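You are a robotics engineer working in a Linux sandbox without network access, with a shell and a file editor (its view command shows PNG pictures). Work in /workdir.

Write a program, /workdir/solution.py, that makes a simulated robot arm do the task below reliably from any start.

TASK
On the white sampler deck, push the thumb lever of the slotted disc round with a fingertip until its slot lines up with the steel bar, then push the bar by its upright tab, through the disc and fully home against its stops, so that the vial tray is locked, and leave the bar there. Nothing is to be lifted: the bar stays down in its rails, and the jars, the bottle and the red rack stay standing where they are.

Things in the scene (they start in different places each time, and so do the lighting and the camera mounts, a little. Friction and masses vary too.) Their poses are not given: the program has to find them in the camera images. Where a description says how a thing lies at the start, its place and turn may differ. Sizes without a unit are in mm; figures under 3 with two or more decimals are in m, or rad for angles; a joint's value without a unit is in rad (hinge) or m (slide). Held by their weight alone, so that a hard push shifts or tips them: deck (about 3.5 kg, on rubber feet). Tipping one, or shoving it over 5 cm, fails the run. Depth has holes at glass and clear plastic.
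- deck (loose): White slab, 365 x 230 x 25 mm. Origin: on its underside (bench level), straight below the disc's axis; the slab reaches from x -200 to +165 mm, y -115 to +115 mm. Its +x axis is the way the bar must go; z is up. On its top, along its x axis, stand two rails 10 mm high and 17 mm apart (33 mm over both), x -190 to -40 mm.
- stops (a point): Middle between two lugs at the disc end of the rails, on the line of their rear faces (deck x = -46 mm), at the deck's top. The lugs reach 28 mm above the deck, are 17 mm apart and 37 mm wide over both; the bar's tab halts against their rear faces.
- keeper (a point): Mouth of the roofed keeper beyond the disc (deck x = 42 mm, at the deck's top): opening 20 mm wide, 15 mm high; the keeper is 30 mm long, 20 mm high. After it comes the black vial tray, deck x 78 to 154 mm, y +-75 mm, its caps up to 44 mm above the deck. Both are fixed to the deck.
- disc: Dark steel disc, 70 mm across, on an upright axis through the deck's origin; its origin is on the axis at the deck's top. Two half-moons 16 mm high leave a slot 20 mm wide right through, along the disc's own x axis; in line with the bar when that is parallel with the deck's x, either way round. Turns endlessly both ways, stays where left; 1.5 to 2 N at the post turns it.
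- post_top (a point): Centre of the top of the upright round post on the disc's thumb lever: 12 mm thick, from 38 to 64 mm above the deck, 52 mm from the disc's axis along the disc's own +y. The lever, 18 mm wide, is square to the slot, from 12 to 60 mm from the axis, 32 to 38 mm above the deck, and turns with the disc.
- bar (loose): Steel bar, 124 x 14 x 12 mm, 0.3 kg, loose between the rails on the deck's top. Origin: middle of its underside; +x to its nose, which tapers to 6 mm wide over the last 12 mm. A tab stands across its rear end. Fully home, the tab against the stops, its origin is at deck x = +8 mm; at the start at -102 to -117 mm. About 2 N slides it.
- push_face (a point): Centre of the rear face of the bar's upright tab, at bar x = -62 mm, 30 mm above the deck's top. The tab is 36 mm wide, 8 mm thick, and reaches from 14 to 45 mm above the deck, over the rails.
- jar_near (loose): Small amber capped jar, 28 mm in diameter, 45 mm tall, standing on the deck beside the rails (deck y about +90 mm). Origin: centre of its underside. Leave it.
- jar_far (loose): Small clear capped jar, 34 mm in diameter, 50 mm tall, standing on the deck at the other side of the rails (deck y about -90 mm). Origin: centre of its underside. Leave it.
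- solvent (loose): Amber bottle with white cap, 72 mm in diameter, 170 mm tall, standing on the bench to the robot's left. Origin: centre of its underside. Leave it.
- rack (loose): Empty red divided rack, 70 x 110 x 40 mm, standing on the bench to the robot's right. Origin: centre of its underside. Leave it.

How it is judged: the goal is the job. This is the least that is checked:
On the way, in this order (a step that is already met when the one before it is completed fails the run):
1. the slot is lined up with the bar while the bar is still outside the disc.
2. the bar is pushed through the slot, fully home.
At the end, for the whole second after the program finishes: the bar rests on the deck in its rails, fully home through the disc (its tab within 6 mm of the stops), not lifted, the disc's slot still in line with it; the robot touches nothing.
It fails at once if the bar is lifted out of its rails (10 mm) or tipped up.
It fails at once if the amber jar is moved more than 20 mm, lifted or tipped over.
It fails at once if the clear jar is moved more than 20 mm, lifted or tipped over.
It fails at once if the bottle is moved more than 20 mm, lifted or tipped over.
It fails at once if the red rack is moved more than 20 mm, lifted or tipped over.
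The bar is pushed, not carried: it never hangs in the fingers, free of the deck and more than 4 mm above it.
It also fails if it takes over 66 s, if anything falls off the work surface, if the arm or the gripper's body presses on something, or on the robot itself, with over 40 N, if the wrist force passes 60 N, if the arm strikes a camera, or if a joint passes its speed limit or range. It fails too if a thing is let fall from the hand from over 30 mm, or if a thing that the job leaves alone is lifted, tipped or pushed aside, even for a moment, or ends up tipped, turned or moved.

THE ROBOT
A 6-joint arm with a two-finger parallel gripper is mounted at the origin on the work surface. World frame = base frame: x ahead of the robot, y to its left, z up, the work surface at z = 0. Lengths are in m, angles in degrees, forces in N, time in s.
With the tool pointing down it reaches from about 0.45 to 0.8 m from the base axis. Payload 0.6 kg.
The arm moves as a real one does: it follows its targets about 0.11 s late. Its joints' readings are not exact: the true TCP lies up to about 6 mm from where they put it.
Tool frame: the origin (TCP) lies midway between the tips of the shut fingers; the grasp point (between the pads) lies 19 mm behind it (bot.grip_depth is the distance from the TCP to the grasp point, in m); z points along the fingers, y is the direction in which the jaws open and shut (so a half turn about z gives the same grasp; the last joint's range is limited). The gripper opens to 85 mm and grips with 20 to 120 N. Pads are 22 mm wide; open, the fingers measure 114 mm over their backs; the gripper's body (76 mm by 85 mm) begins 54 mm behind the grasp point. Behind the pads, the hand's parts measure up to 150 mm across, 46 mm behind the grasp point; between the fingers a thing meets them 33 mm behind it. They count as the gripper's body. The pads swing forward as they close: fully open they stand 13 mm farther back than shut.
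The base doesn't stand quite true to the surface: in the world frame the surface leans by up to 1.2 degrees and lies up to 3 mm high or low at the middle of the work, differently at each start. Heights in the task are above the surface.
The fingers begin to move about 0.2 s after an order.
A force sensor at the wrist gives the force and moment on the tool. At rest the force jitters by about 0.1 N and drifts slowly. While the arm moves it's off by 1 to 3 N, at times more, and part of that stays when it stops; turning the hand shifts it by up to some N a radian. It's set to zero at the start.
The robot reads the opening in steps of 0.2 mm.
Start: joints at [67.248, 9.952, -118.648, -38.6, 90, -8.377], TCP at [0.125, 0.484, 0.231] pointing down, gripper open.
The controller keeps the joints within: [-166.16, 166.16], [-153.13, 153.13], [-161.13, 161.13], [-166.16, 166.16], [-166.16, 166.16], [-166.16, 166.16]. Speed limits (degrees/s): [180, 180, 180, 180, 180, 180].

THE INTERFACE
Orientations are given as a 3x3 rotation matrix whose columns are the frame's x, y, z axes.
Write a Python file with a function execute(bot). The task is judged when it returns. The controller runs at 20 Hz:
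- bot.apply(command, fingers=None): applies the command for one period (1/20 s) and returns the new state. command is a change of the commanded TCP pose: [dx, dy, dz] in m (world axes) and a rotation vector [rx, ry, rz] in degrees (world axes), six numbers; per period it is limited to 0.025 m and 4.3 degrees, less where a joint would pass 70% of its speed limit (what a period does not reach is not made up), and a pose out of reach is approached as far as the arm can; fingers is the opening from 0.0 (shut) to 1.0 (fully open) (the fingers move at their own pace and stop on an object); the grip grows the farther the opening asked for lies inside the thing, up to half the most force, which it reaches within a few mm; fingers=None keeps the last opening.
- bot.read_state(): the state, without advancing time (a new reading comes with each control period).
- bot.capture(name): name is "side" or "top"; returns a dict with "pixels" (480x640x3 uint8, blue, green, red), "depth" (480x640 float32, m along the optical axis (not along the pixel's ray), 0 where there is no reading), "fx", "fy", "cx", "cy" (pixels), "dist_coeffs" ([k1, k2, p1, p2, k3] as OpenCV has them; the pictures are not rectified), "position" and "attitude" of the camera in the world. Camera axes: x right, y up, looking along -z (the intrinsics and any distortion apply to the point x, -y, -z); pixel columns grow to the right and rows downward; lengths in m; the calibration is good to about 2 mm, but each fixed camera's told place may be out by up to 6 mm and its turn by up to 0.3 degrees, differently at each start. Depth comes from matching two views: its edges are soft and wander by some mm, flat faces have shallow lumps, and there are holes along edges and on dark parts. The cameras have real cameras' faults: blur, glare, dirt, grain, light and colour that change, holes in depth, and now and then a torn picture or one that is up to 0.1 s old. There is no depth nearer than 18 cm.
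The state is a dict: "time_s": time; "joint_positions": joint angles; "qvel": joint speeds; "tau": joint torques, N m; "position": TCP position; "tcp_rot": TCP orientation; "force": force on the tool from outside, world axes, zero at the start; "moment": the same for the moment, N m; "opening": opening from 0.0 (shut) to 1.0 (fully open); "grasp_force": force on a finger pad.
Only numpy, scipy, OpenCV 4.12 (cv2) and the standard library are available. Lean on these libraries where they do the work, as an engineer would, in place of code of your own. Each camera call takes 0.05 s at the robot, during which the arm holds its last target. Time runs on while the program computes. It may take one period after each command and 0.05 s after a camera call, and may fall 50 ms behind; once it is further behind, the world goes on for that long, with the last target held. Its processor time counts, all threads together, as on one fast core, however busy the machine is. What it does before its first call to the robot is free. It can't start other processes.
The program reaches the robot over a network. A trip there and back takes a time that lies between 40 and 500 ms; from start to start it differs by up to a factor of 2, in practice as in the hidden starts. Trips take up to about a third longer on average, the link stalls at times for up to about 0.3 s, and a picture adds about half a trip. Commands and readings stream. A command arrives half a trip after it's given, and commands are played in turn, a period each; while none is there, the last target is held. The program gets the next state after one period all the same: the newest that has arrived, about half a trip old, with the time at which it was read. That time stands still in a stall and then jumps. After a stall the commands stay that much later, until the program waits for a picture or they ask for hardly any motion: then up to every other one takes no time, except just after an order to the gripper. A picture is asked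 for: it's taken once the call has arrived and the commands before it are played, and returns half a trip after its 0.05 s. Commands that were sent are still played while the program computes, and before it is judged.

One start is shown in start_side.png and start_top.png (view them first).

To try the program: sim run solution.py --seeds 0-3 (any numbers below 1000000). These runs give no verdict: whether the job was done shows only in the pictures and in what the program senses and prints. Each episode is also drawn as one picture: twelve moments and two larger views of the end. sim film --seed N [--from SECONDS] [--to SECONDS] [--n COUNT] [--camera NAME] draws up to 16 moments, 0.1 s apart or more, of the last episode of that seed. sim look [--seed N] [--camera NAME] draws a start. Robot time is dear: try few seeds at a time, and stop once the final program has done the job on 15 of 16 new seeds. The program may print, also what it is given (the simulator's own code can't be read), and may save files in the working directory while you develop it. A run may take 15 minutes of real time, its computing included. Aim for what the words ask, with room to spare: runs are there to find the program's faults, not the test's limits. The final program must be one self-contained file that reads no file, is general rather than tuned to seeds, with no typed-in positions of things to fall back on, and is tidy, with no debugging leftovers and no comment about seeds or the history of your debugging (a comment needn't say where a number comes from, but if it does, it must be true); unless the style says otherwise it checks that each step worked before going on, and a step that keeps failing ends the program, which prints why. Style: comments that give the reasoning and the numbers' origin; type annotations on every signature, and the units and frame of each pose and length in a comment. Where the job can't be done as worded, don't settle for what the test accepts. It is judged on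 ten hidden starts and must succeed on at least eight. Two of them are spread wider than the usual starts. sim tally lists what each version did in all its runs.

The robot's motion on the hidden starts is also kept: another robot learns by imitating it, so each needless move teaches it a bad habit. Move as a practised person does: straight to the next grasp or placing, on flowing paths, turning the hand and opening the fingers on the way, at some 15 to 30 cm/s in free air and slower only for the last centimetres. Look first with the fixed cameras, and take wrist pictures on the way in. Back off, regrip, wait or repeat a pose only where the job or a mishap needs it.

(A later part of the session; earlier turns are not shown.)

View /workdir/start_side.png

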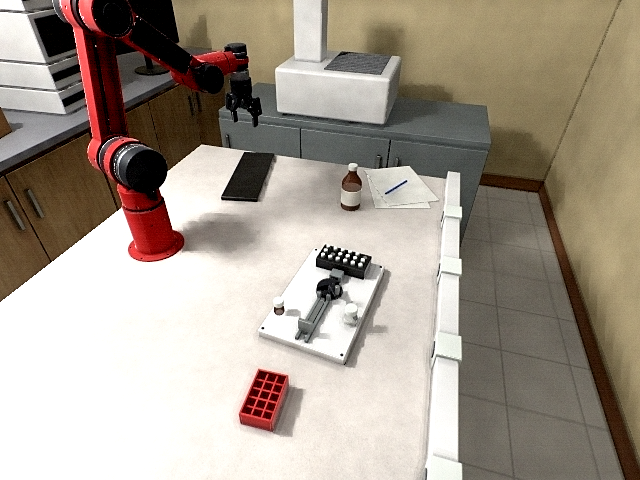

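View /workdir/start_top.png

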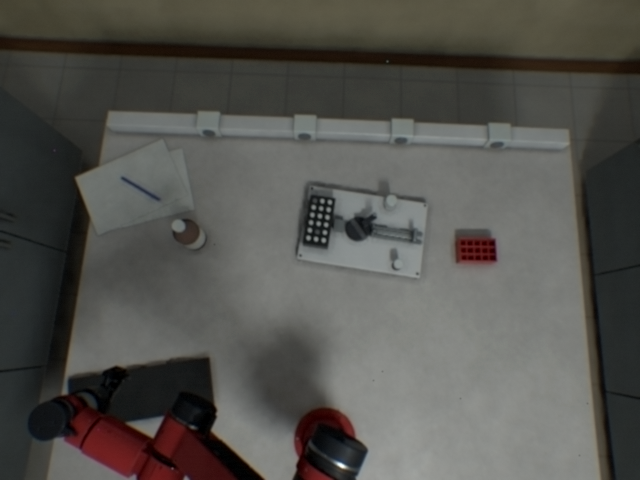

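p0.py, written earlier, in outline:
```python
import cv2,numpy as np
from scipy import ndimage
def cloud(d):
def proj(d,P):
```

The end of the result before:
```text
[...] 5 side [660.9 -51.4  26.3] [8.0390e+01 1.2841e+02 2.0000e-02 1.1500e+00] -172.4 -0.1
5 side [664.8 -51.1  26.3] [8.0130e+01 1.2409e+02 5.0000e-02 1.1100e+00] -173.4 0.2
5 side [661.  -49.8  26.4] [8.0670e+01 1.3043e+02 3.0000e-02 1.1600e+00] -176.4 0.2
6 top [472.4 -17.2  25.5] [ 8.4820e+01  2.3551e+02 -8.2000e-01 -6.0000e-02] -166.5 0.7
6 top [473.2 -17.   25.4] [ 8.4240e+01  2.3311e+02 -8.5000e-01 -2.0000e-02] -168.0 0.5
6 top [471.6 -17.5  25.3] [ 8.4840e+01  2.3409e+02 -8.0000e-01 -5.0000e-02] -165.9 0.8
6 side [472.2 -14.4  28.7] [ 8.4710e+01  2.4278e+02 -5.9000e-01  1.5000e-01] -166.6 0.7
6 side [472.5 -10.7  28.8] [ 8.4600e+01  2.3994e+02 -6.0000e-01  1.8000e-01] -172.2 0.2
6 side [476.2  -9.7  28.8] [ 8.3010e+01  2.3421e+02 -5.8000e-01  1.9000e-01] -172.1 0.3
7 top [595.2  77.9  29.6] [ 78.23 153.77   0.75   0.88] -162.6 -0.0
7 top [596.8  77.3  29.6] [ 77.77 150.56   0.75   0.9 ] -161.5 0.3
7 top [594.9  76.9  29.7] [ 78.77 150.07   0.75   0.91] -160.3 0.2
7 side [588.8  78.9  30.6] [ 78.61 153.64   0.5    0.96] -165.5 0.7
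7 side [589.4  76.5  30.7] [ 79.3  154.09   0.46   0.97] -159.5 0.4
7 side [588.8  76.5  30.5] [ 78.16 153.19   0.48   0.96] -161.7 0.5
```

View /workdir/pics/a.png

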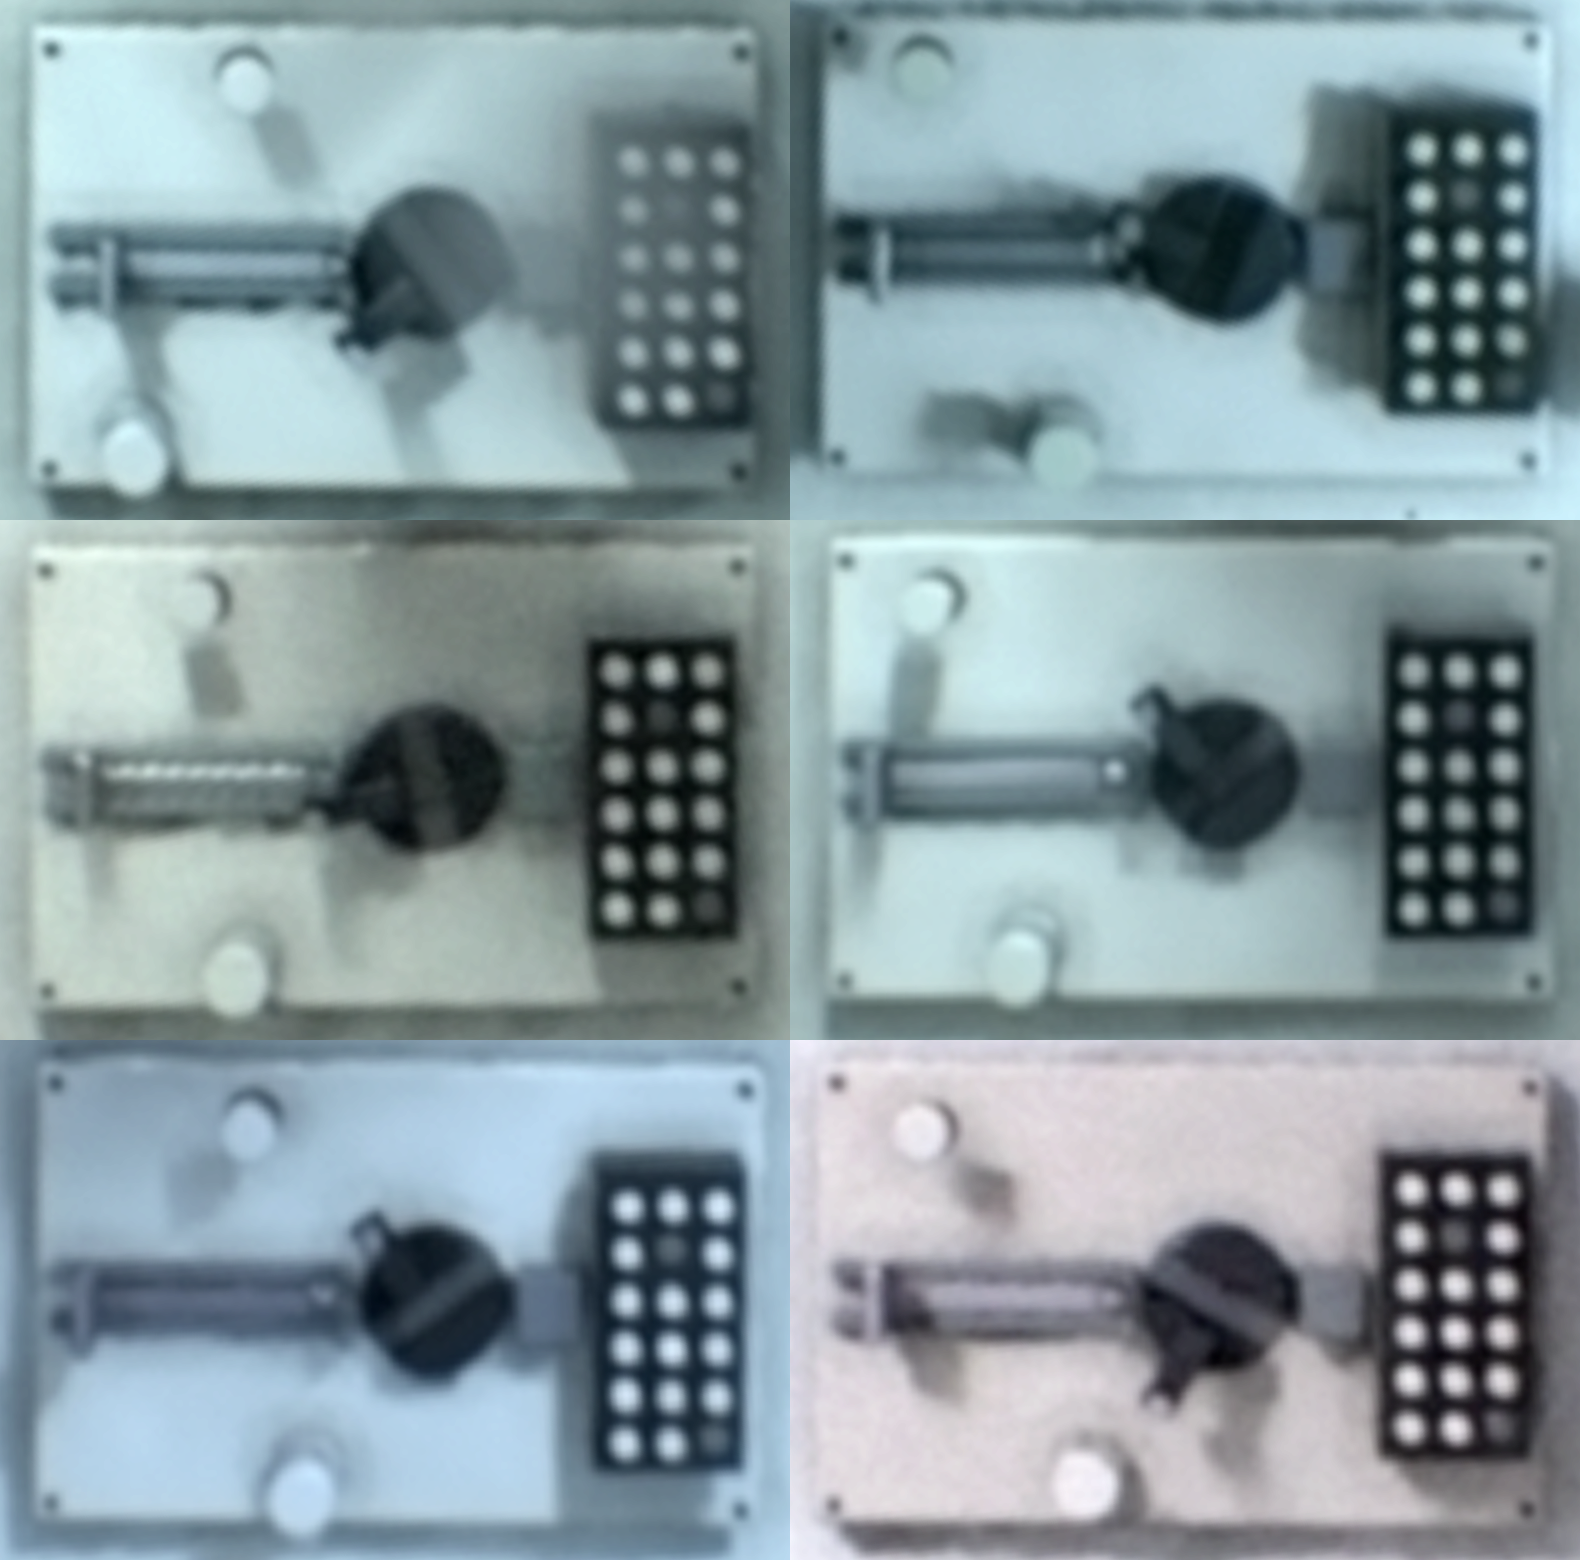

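```bash
cd /workdir; cat p0.py > ex1.py; cat >> ex1.py <<'E'
import pickle
from scipy.spatial.transform import Rotation as Ro
def execute(bot):
    log=[];shots=[]
    s=bot.read_state();cp=s['position'].copy();cR=s['tcp_rot'].copy();print(cp,cR,s['time_s'])
    def shot(n):
        for i in range(8):step(cp,cR)
        shots.append((n,bot.capture('top'),bot.capture('side'),bot.capture('side'),bot.read_state()))
    def step(p,R):
        nonlocal cp,cR
        s=bot.apply(np.r_[p-cp,Ro.from_matrix(R@cR.T).as_rotvec(degrees=True)],0.);cp=p.copy();cR=R.copy();log.append((cp,cR,s))
    def move(p,R,T):
        p0,R0=cp.copy(),cR.copy();w=Ro.from_matrix(R@R0.T).as_rotvec()
        for t in np.linspace(0,1,int(T*20)+1)[1:]:
            u=t*t*(3-2*t);step(p0+u*(p-p0),Ro.from_rotvec(w*u).as_matrix()@R0)
    shot('start')
    o,R,a,tab,_,_=rough(shots[0][1]);o=(o+rough(shots[0][2])[0])/2
    a%=2*np.pi;sg=1 if a>np.pi else -1;g=np.pi+sg*np.pi/2
    def pose(a,back,z):
        r=np.array([np.cos(a),np.sin(a),0]);t=sg*np.array([-r[1],r[0],0]);y=-t;zz=np.array([0,0,-1.])
        return o+R@(r*.052-t*back+[0,0,z]),R@np.c_[np.cross(y,zz),y,zz]
    move(*pose(a,.03,.11),3);shot('hover');move(*pose(a,.03,.05),1);shot('down');move(*pose(a,.014,.05),.6)
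    for b in np.linspace(a,g,40):step(*pose(b,.014,.05))
    shot('turned');move(*pose(g,.035,.075),.6);H=cR.copy()
    move(o+R@[tab-.03,0,.075],H,1.2);move(o+R@[tab-.03,0,.025],H,.8);shot('tab')
    f0=log[-1][2]['force']
    for x in np.arange(tab-.03,-.05,.002):
        step(o+R@[x,0,.025],H)
        if (log[-1][2]['force']-f0)@R[:,0]<-9:break
    shot('home');move(o+R@[x-.02,0,.03],H,.5);move(o+R@[-.13,0,.13],H,1);shot('end')
    pickle.dump((o,R,log,shots),open('data/e%d.pkl'%round(o[0]*1e3),'wb'));print(o)
E
sim run ex1.py --seeds 2-3
```

```text
seed 2: ran (25.12 s, 0.21 s of it while the program computed)
  peaks (forces smoothed over 0.04 s; joint_speed as a share of its limit): {'wrist_N': 17.77, 'joint_speed': 0.35}
  printed:
    [0.12248356 0.47925569 0.22338732] [[ 0.24906938  0.96845378 -0.00785564]
     [ 0.96827829 -0.2491757  -0.01867163]
     [-0.02004004 -0.00295591 -0.99979481]] 0.0
    [ 0.44954149 -0.0988035   0.0215266 ]
seed 3: ran (25.42 s, 0.11 s of it while the program computed)
  peaks (forces smoothed over 0.04 s; joint_speed as a share of its limit): {'wrist_N': 16.97, 'joint_speed': 0.3}
  printed:
    [0.122568   0.47922748 0.2233835 ] [[ 0.24921846  0.96841574 -0.00781782]
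     [ 0.96823958 -0.24932407 -0.01869809]
     [-0.0200567  -0.00290961 -0.99979461]] 0.0
    [ 0.57739181 -0.04932092  0.02329056]
seed 2 drawn, picture: /workdir/pics/film_10_2.png
seed 3 drawn, picture: /workdir/pics/film_10_3.png
2 run
```

View /workdir/pics/film_10_2.png

```bash
cd /workdir; cat > v3.py <<'E'
from p0 import *
import pickle
from scipy.spatial.transform import Rotation as Ro
np.set_printoptions(suppress=True,linewidth=200,precision=1)
rows=[]
for f in('e450','e577'):
    o,R,log,shots=pickle.load(open(f'data/{f}.pkl','rb'))
    for c in(1,2):
        r=[]
        for sh in shots[1:6]:
            d=sh[c];u,v=proj(d,o+R@[-.04,0,.06]).astype(int)
            im=cv2.resize(d['pixels'][v-65:v+55,u-60:u+60],None,fx=3.3,fy=3.3,interpolation=cv2.INTER_CUBIC)
            p=(proj(d,sh[4]['position'])-[u-60,v-65]+.5)*3.3;cv2.circle(im,tuple(p.astype(int)),2,(0,255,0),-1);r.append(im)
        rows.append(np.hstack(r))
    if f=='e450':
      for p,Rr,s in log[::4]:
        print('%.2f'%s['time_s'],(p-o)@R*1e3,(s['position']-p)@R*1e3,Ro.from_matrix(s['tcp_rot']@Rr.T).as_rotvec(degrees=True),s['force']@R,s['joint_positions'])
cv2.imwrite('pics/a.png',np.vstack(rows))
E
python3 v3.py
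```

View /workdir/pics/a.png

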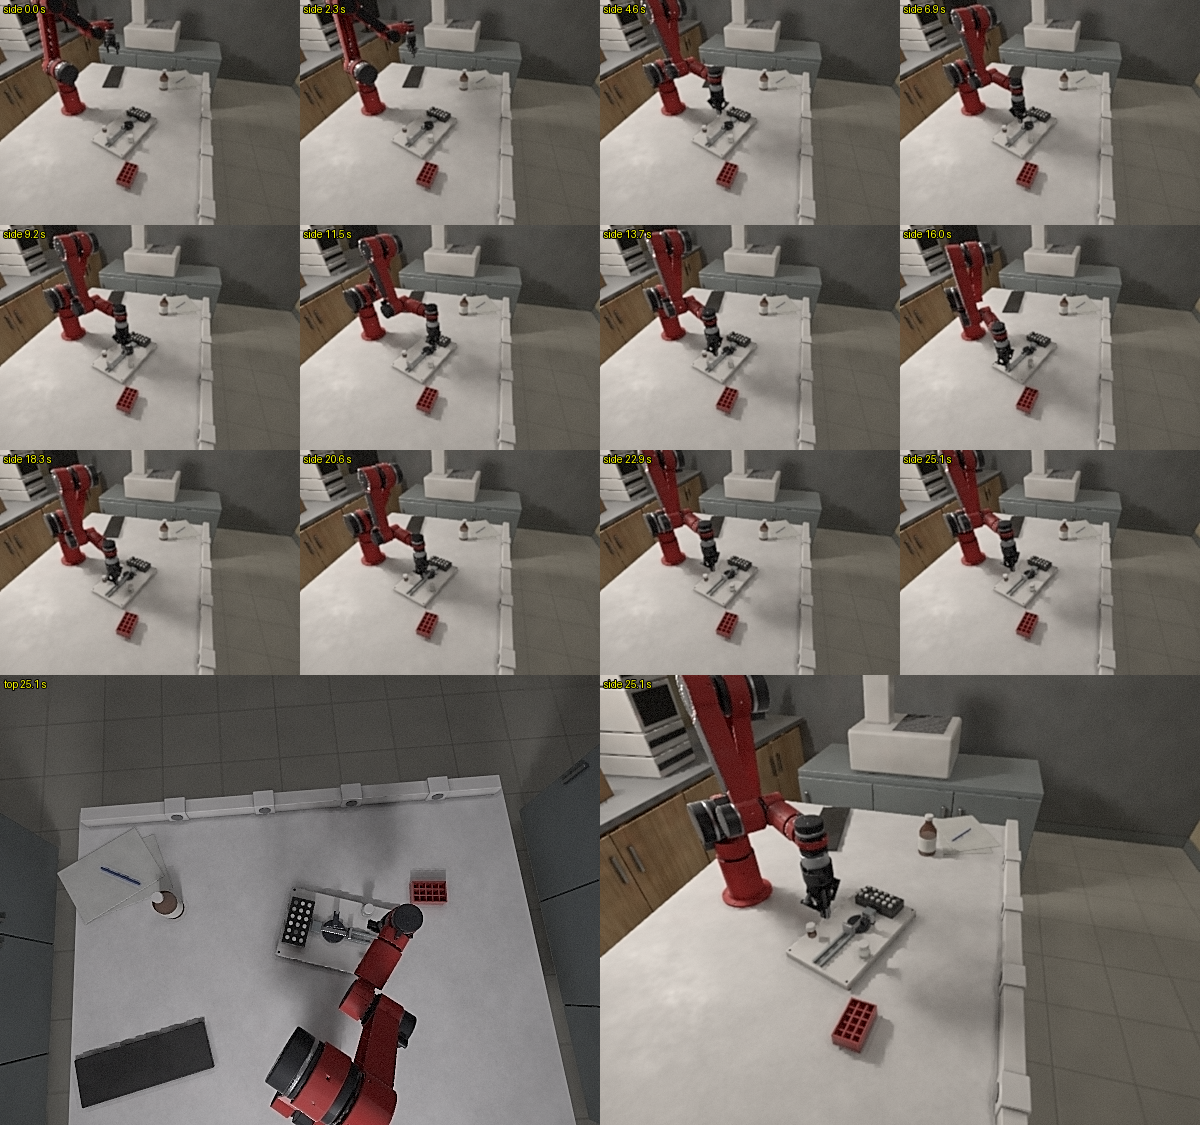

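```text
0.00 [452.2 489.1 195.2] [0. 0. 0.] [0. 0. 0.] [0. 0. 0.] [  67.2   10.3 -119.2  -38.3   90.    -8.4]
0.03 [452.2 489.1 195.2] [ 0. -0.  0.] [ 0. -0.  0.] [-0.2  0.1  0.1] [  67.2   10.3 -119.2  -38.3   90.    -8.4]
1.52 [451.8 488.7 195.2] [ 0.3  0.4 -0.1] [-0.   0.   0.1] [-0.1 -0.2 -0.1] [  67.2   10.3 -119.2  -38.3   90.    -8.4]
1.73 [442.2 479.8 193.6] [9.9 9.3 1.6] [-0.   0.   3.3] [-0.3 -0.1 -0.2] [  67.2   10.3 -119.2  -38.3   90.    -8.4]
1.93 [421.3 460.4 190.1] [28.9 23.5  9. ] [ 0.6 -0.3  8.4] [0.1 0.9 0.2] [  66.6    9.4 -120.   -39.    90.    -7.1]
2.12 [390.8 432.2 185. ] [43.8 36.2 13.1] [ 0.7 -0.5 13.1] [ 0.1  0.2 -0.3] [  64.6    7.1 -123.3  -40.2   90.    -3.7]
2.33 [352.6 396.8 178.6] [57.  48.3 15.7] [ 0.7 -0.7 17.4] [ 0.3  0.2 -0.6] [  61.2    3.9 -128.2  -42.    90.     1.3]
2.52 [308.6 356.  171.2] [69.4 59.4 18.2] [ 0.5 -0.9 21.5] [-0.1  0.1  0.2] [  56.4    0.  -133.9  -43.8   90.     7.1]
2.71 [260.4 311.5 163.2] [78.7 67.9 20. ] [ 0.3 -1.  24.6] [ 0.6  0.6 -0.8] [  49.7   -4.4 -140.   -45.6   89.9   13.4]
2.91 [210.  264.8 154.8] [83.5 72.  21.1] [-0.  -1.1 26.1] [ 0.1  1.1 -1. ] [  40.5   -9.  -146.   -47.1   89.9   19.5]
3.12 [159.2 217.7 146.3] [81.3 69.7 20.9] [-0.3 -1.1 25.3] [-0.4  0.1 -0.4] [  28.3  -12.4 -151.2  -49.    89.9   25. ]
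3.33 [109.7 171.8 138. ] [78.3 66.4 20.9] [-0.6 -1.1 24.1] [-0.7 -0.6  0.1] [  15.3  -12.7 -154.4  -52.    89.9   29.7]
3.48 [ 63.4 128.9 130.2] [89.1 76.  22.9] [-0.9 -0.9 27.6] [-0.4  1.  -0.5] [   6.6  -10.6 -155.3  -55.1   89.9   32.9]
3.72 [ 22.   90.6 123.3] [71.7 61.  19.5] [-1.1 -0.5 21.9] [-1.1  0.   0.3] [  -6.4   -3.7 -154.4  -61.    89.9   39.4]
3.93 [-12.5  58.6 117.5] [58.5 48.9 17.3] [-1.1 -0.2 17.5] [ 0.3 -0.4  0.1] [ -15.2    3.4 -151.2  -64.8   89.8   46.4]
4.10 [-38.4  34.6 113.2] [52.4 43.4 16.1] [-1.2  0.  15.5] [-0.8 -0.2 -0.5] [ -20.3    8.1 -147.8  -66.1   89.8   52. ]
4.33 [-53.9  20.3 110.6] [33.  25.6 12.7] [-1.1  0.2  9.1] [-0.4 -0.6 -0.6] [ -24.9   13.1 -143.1  -66.5   89.8   58.9]
4.53 [-57.6  16.8 110. ] [15.8  9.6 10. ] [-1.1  0.2  3.5] [-0.6  0.7  0.1] [ -27.4   16.1 -139.9  -66.2   89.8   63.3]
4.72 [-57.6  16.8 110. ] [6.4 0.7 8.2] [-1.1  0.2  0.3] [-0.4 -0.4 -0.1] [ -28.4   17.4 -138.3  -65.9   89.8   65.4]
5.78 [-57.6  16.8 109.6] [ 5.5 -0.5  8.3] [-1.1  0.3 -0. ] [ 0.1  0.3 -0. ] [ -28.5   17.6 -138.1  -65.9   89.8   65.7]
6.01 [-57.6  16.8 100.6] [ 5.5 -0.5 17.1] [-1.1  0.3 -0. ] [-0.1  0.3  0.1] [ -28.5   17.6 -138.1  -65.9   89.8   65.7]
6.22 [-57.6  16.8  84.5] [ 5.3 -1.5 29.1] [-1.2  0.1 -0. ] [-0.2 -0.1  0.2] [ -28.5   18.7 -138.3  -67.3   89.8   65.7]
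6.42 [-57.6  16.8  66.9] [ 5.1 -1.  31.6] [-1.1  0.2 -0. ] [-0.3  0.1 -0.2] [ -28.5   22.  -139.1  -71.4   89.8   65.7]
6.62 [-57.6  16.8  53.6] [ 4.8 -1.  27.2] [-1.1  0.3 -0.1] [-0.7  0.3 -0.2] [ -28.5   26.2 -139.8  -76.2   89.8   65.8]
6.79 [-57.6  16.8  50. ] [ 4.8 -0.9 17.4] [-1.1  0.3 -0.1] [ 0.3 -0.2 -0.5] [ -28.5   29.4 -140.2  -79.8   89.8   65.8]
7.03 [-57.6  16.8  50. ] [ 5.2 -0.5  8.4] [-1.1  0.3 -0. ] [ 0.1  0.3 -0.5] [ -28.4   31.7 -140.5  -82.3   89.8   65.8]
8.15 [-57.6  16.5  50. ] [ 5.4 -0.2  7.8] [-1.1  0.3 -0. ] [-0.1  0.3 -0.1] [ -28.4   31.8 -140.6  -82.6   89.8   65.8]
8.30 [-56.2  11.   50. ] [4.1 5.4 7.8] [-1.1  0.3 -0. ] [-0.1  0.5  0. ] [ -28.4   31.8 -140.6  -82.6   89.8   65.8]
8.54 [-54.4   3.7  50. ] [ 3.  10.6  7.6] [-1.1  0.3 -0. ] [-0.1  0.3 -0.3] [ -28.2   31.9 -140.1  -82.2   89.8   66. ]
8.72 [-53.8   1.3  50. ] [3.7 6.7 7.6] [-1.2  0.3 -0. ] [-0.9  2.   0.8] [ -27.9   32.2 -138.8  -81.2   89.7   66.3]
8.93 [-53.5  -6.1  50. ] [4.5 7.9 7.7] [-1.2  0.3 -7.8] [-1.5  1.2 -0.1] [ -27.6   32.4 -137.6  -80.2   89.7   66.6]
9.13 [-52.2 -13.3  50. ] [ 3.7 11.3  7.6] [ -1.1   0.3 -12.1] [-1.8  2.   0. ] [ -27.5   32.6 -136.9  -79.7   89.8   63.2]
9.34 [-49.9 -20.3  50. ] [ 3.1 11.   7.4] [ -1.    0.1 -12. ] [0.9 2.6 1.5] [ -27.2   33.  -135.5  -78.9   89.9   55.5]
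9.55 [-46.7 -26.9  50. ] [ 1.8 10.6  7. ] [ -0.9   0.  -11.7] [0.4 2.9 0.3] [ -26.9   33.5 -134.2  -78.1   90.    47.7]
9.72 [-42.6 -33.   50. ] [-0.  10.9  6.8] [ -0.9  -0.  -12.7] [-0.4  2.7  0.2] [ -26.5   33.8 -133.1  -77.4   90.1   41.2]
9.95 [-37.7 -38.5  50. ] [-2.2 11.2  6.7] [ -0.9  -0.1 -13.9] [-0.5  3.2  0. ] [ -26.1   34.2 -132.   -76.8   90.1   35. ]
10.15 [-32.1 -43.2  50. ] [-3.8 10.3  6.6] [ -0.8  -0.2 -14.3] [-0.9  3.4 -0.2] [ -25.6   34.5 -131.   -76.1   90.2   28.1]
10.35 [-25.9 -47.2  50. ] [-5.2  9.   6.5] [ -0.7  -0.3 -14.3] [-1.3  3.2 -0.3] [ -25.    34.9 -129.9  -75.5   90.3   20.9]
10.55 [-19.2 -50.3  50. ] [-6.4  7.5  6.4] [ -0.6  -0.4 -14.3] [-1.3  2.8 -0.5] [ -24.4   35.2 -129.   -75.    90.4   13.7]
10.74 [-14. -52.  50.] [-5.8  5.5  6.4] [ -0.5  -0.5 -12.7] [-1.8  2.5 -0.6] [ -23.7   35.4 -128.3  -74.5   90.5    6.9]
10.94 [-14. -52.  50.] [0.8 2.5 6.4] [-0.5 -0.7 -4.9] [-2.4  2.4 -0.4] [ -23.    35.6 -127.6  -74.1   90.7   -0.2]
12.09 [-14.4 -52.   50.5] [ 5.9 -0.4  7.3] [-0.5 -1.  -0. ] [-2.   0.5 -1.5] [ -22.5   35.6 -127.2  -73.9   90.8   -4.6]
12.34 [-21.9 -52.   59.4] [13.4 -0.5 -1.5] [-0.5 -1.  -0. ] [-2.   0.4 -1.9] [ -22.5   35.6 -127.2  -73.9   90.8   -4.6]
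12.53 [-31.7 -52.   71.1] [19.7 -1.  -7.1] [-0.5 -1.2  0.1] [-0.4  0.  -0.8] [ -23.    34.5 -127.1  -72.9   91.    -5.2]
12.73 [-35.8 -51.7  75. ] [14.  -1.  -0.4] [-0.5 -1.1  0. ] [-0.3 -0.3 -0.4] [ -24.1   32.4 -127.1  -70.7   90.9   -6.2]
12.92 [-52.9 -46.2  75. ] [24.3 -6.8  7.5] [-0.6 -1.2 -0.1] [-0.7  0.4  0.1] [ -24.9   31.  -126.9  -69.1   90.9   -6.9]
13.12 [-85.6 -35.5  75. ] [ 50.5 -15.3   7.9] [-0.5 -1.   0.1] [ 0.5 -0.1  0.1] [ -25.6   30.7 -127.2  -69.    90.9   -7.8]
13.31 [-124.9  -22.8   75. ] [ 68.  -20.9   7.8] [-0.5 -1.   0. ] [ 0.8  0.2 -0.4] [ -28.2   30.3 -128.6  -69.9   90.9  -10.4]
13.53 [-162.   -10.7   75. ] [ 64.6 -20.    7.9] [-0.6 -1.  -0. ] [ 0.4  0.2 -0.3] [ -33.2   29.6 -130.7  -71.2   91.   -15.3]
13.73 [-188.    -2.2   75. ] [ 51.3 -15.7   8. ] [-0.6 -1.  -0.1] [-0.5  0.2 -0.4] [ -38.2   29.2 -132.   -72.1   91.1  -20.2]
13.92 [-194.9   -0.    74.4] [27.3 -7.8  8.6] [-0.6 -1.  -0.1] [-0.4 -0.1 -0.1] [ -42.1   29.  -132.5  -72.4   91.1  -24. ]
14.13 [-194.9    0.    63.4] [ 7.1 -1.1 19.6] [-0.6 -1.  -0.1] [-0.6  0.1 -0. ] [ -44.6   29.  -132.7  -72.5   91.2  -26.6]
14.32 [-194.9    0.    45.3] [ 5.4 -1.4 35.3] [-0.7 -1.2  0. ] [ 0.4 -0.   0.4] [ -44.8   29.7 -132.8  -73.4   91.2  -26.9]
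14.53 [-194.9    0.    29.6] [ 5.4 -0.7 34.9] [-0.5 -1.1  0. ] [-0.5  0.7 -0.5] [ -44.8   32.9 -133.1  -76.8   91.2  -26.9]
14.72 [-194.9    0.    25. ] [ 5.2 -0.5 21.2] [-0.5 -1.   0. ] [-0.3  0.1 -0.1] [ -44.8   36.8 -133.3  -80.8   91.2  -26.9]
14.93 [-194.9    0.    25. ] [ 5.4 -0.2  8.8] [-0.5 -1.  -0. ] [-0.2  0.3 -1. ] [ -44.8   39.5 -133.3  -83.4   91.2  -26.9]
16.11 [-194.9    0.    25. ] [ 5.5 -0.5  7.8] [-0.5 -1.  -0. ] [-0.3  0.5  0.1] [ -44.8   39.8 -133.3  -83.8   91.2  -26.9]
16.32 [-186.9   -0.    25. ] [-2.5 -0.5  7.8] [-0.5 -1.  -0. ] [-0.   0.3  0. ] [ -44.8   39.8 -133.3  -83.8   91.2  -26.9]
16.53 [-178.9   -0.    25. ] [-6.  -0.3  7.5] [-0.5 -1.  -0. ] [-0.6 -0.7 -0.7] [ -44.3   39.8 -133.6  -84.1   91.2  -26.4]
16.73 [-170.9    0.    25. ] [-6.4 -0.4  7.4] [-0.5 -1.  -0. ] [-1.7  0.3 -0.2] [ -43.5   39.7 -134.   -84.5   91.2  -25.5]
16.79 [-162.9    0.    25. ] [-11.8  -0.3   7.5] [-0.5 -1.  -0. ] [-3.3  0.8 -0.3] [ -43.2   39.7 -134.2  -84.6   91.1  -25.2]
17.11 [-154.9   -0.    25. ] [-10.6  -0.3   7.7] [-0.5 -1.  -0. ] [-2.6  0.3 -1.3] [ -42.1   39.6 -134.7  -85.1   91.1  -24.2]
17.32 [-146.9    0.    25. ] [-10.8  -0.5   7.9] [-0.5 -1.  -0. ] [-1.9  0.5 -0.2] [ -41.3   39.5 -135.1  -85.4   91.1  -23.3]
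17.52 [-138.9    0.    25. ] [-10.7  -0.6   7.9] [-0.5 -1.1 -0. ] [-1.8  0.3 -0.4] [ -40.3   39.4 -135.5  -85.8   91.2  -22.4]
17.73 [-130.9   -0.    25. ] [-10.6  -0.6   7.9] [-0.5 -1.1 -0. ] [-2.1  0.3 -0.3] [ -39.4   39.4 -135.9  -86.1   91.2  -21.5]
17.92 [-122.9    0.    25. ] [-10.9  -0.6   7.9] [-0.5 -1.1 -0. ] [-2.1  0.1  0. ] [ -38.5   39.3 -136.2  -86.4   91.1  -20.6]
18.12 [-114.9    0.    25. ] [-11.   -0.5   7.9] [-0.5 -1.1 -0. ] [-1.3 -0.2 -0. ] [ -37.6   39.3 -136.5  -86.7   91.1  -19.7]
18.30 [-106.9   -0.    25. ] [-11.8  -0.9   8.1] [-0.5 -1.1 -0. ] [-1.7 -0.7  0.4] [ -36.7   39.3 -136.7  -87.    91.1  -18.8]
18.52 [-98.9   0.   25. ] [-10.7  -0.7   8. ] [-0.5 -1.1 -0. ] [-1.4 -0.8 -0.3] [ -35.6   39.2 -137.   -87.2   91.1  -17.7]
18.73 [-90.9   0.   25. ] [-10.7  -0.7   8. ] [-0.5 -1.1 -0. ] [-1.6 -1.3  0.8] [ -34.7   39.2 -137.3  -87.5   91.1  -16.7]
18.91 [-82.9  -0.   25. ] [-11.4  -0.6   8. ] [-0.5 -1.1 -0. ] [-1.7 -1.3  0.6] [ -33.8   39.2 -137.5  -87.6   91.1  -15.8]
18.97 [-74.9  -0.   25. ] [-17.   -0.6   7.9] [-0.5 -1.1 -0. ] [-1.3 -1.   0.7] [ -33.5   39.2 -137.5  -87.7   91.   -15.6]
19.32 [-66.9   0.   25. ] [-10.7  -0.6   7.9] [-0.5 -1.1 -0. ] [-1.7 -1.1  1.3] [ -31.7   39.1 -137.8  -87.9   91.   -13.8]
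19.52 [-58.9  -0.   25. ] [-12.   -0.5   8. ] [-0.7 -1.  -0. ] [-5.1 -1.7  0.8] [ -30.8   39.1 -137.9  -88.1   90.8  -12.8]
19.73 [-56.9  -0.   25. ] [-11.9  -0.3   8.4] [-1.5 -0.6 -0.4] [-18.7  -0.6  -0.1] [ -30.1   39.1 -137.9  -88.2   89.9  -11.8]
19.92 [-56.9  -0.   25. ] [-4.  -0.2  8.3] [-1.4 -0.6 -0.4] [-16.6   0.3   0.6] [ -29.1   39.  -138.   -88.2   90.   -10.8]
21.02 [-61.2  -0.   26.1] [ 3.6 -0.2  7.2] [-1.4 -0.7 -0.3] [-15.    0.2   1.1] [ -28.8   39.  -138.1  -88.2   90.   -10.5]
21.22 [-72.6   0.   28.9] [14.9 -0.2  4.4] [-1.3 -0.7 -0.3] [-13.9  -0.3  -0.9] [ -28.8   39.  -138.1  -88.2   90.1  -10.6]
21.43 [-77.3  -0.   30.7] [18.1  0.5  3.6] [-0.4 -1.   0.1] [ 0.7  0.1 -0.3] [ -29.5   38.6 -138.1  -87.6   91.1  -11.6]
21.61 [-85.2  -0.   45.6] [16.6  0.5 -8.8] [-0.4 -1.  -0. ] [-0.9  0.4 -0.4] [ -30.7   38.  -138.1  -87.    91.   -12.8]
21.82 [-99.5   0.   72.5] [ 25.7   0.6 -29.9] [-0.4 -0.9  0. ] [-0.5 -0.4 -1. ] [ -31.3   36.6 -138.   -85.3   91.   -13.4]
22.00 [-115.     0.   101.8] [ 31.7   0.3 -41.2] [-0.4 -0.9  0. ] [-0.4 -0.5 -0.6] [ -32.5   32.4 -137.7  -80.9   91.   -14.6]
22.20 [-126.8    0.   123.9] [ 28.3   0.3 -34.9] [-0.5 -1.  -0. ] [-0.4  0.3  0.2] [ -34.4   26.  -136.6  -73.5   91.   -16.5]
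22.43 [-130.   -0.  130.] [15.2  0.4 -9.9] [-0.5 -1.  -0. ] [-1.   0.3 -0.1] [ -36.4   19.7 -134.7  -65.2   91.   -18.5]
22.62 [-130.   -0.  130.] [6.9 0.3 5.9] [-0.6 -1.1 -0. ] [-0.8  0.1  0.6] [ -37.5   16.7 -133.4  -61.1   91.1  -19.5]
```

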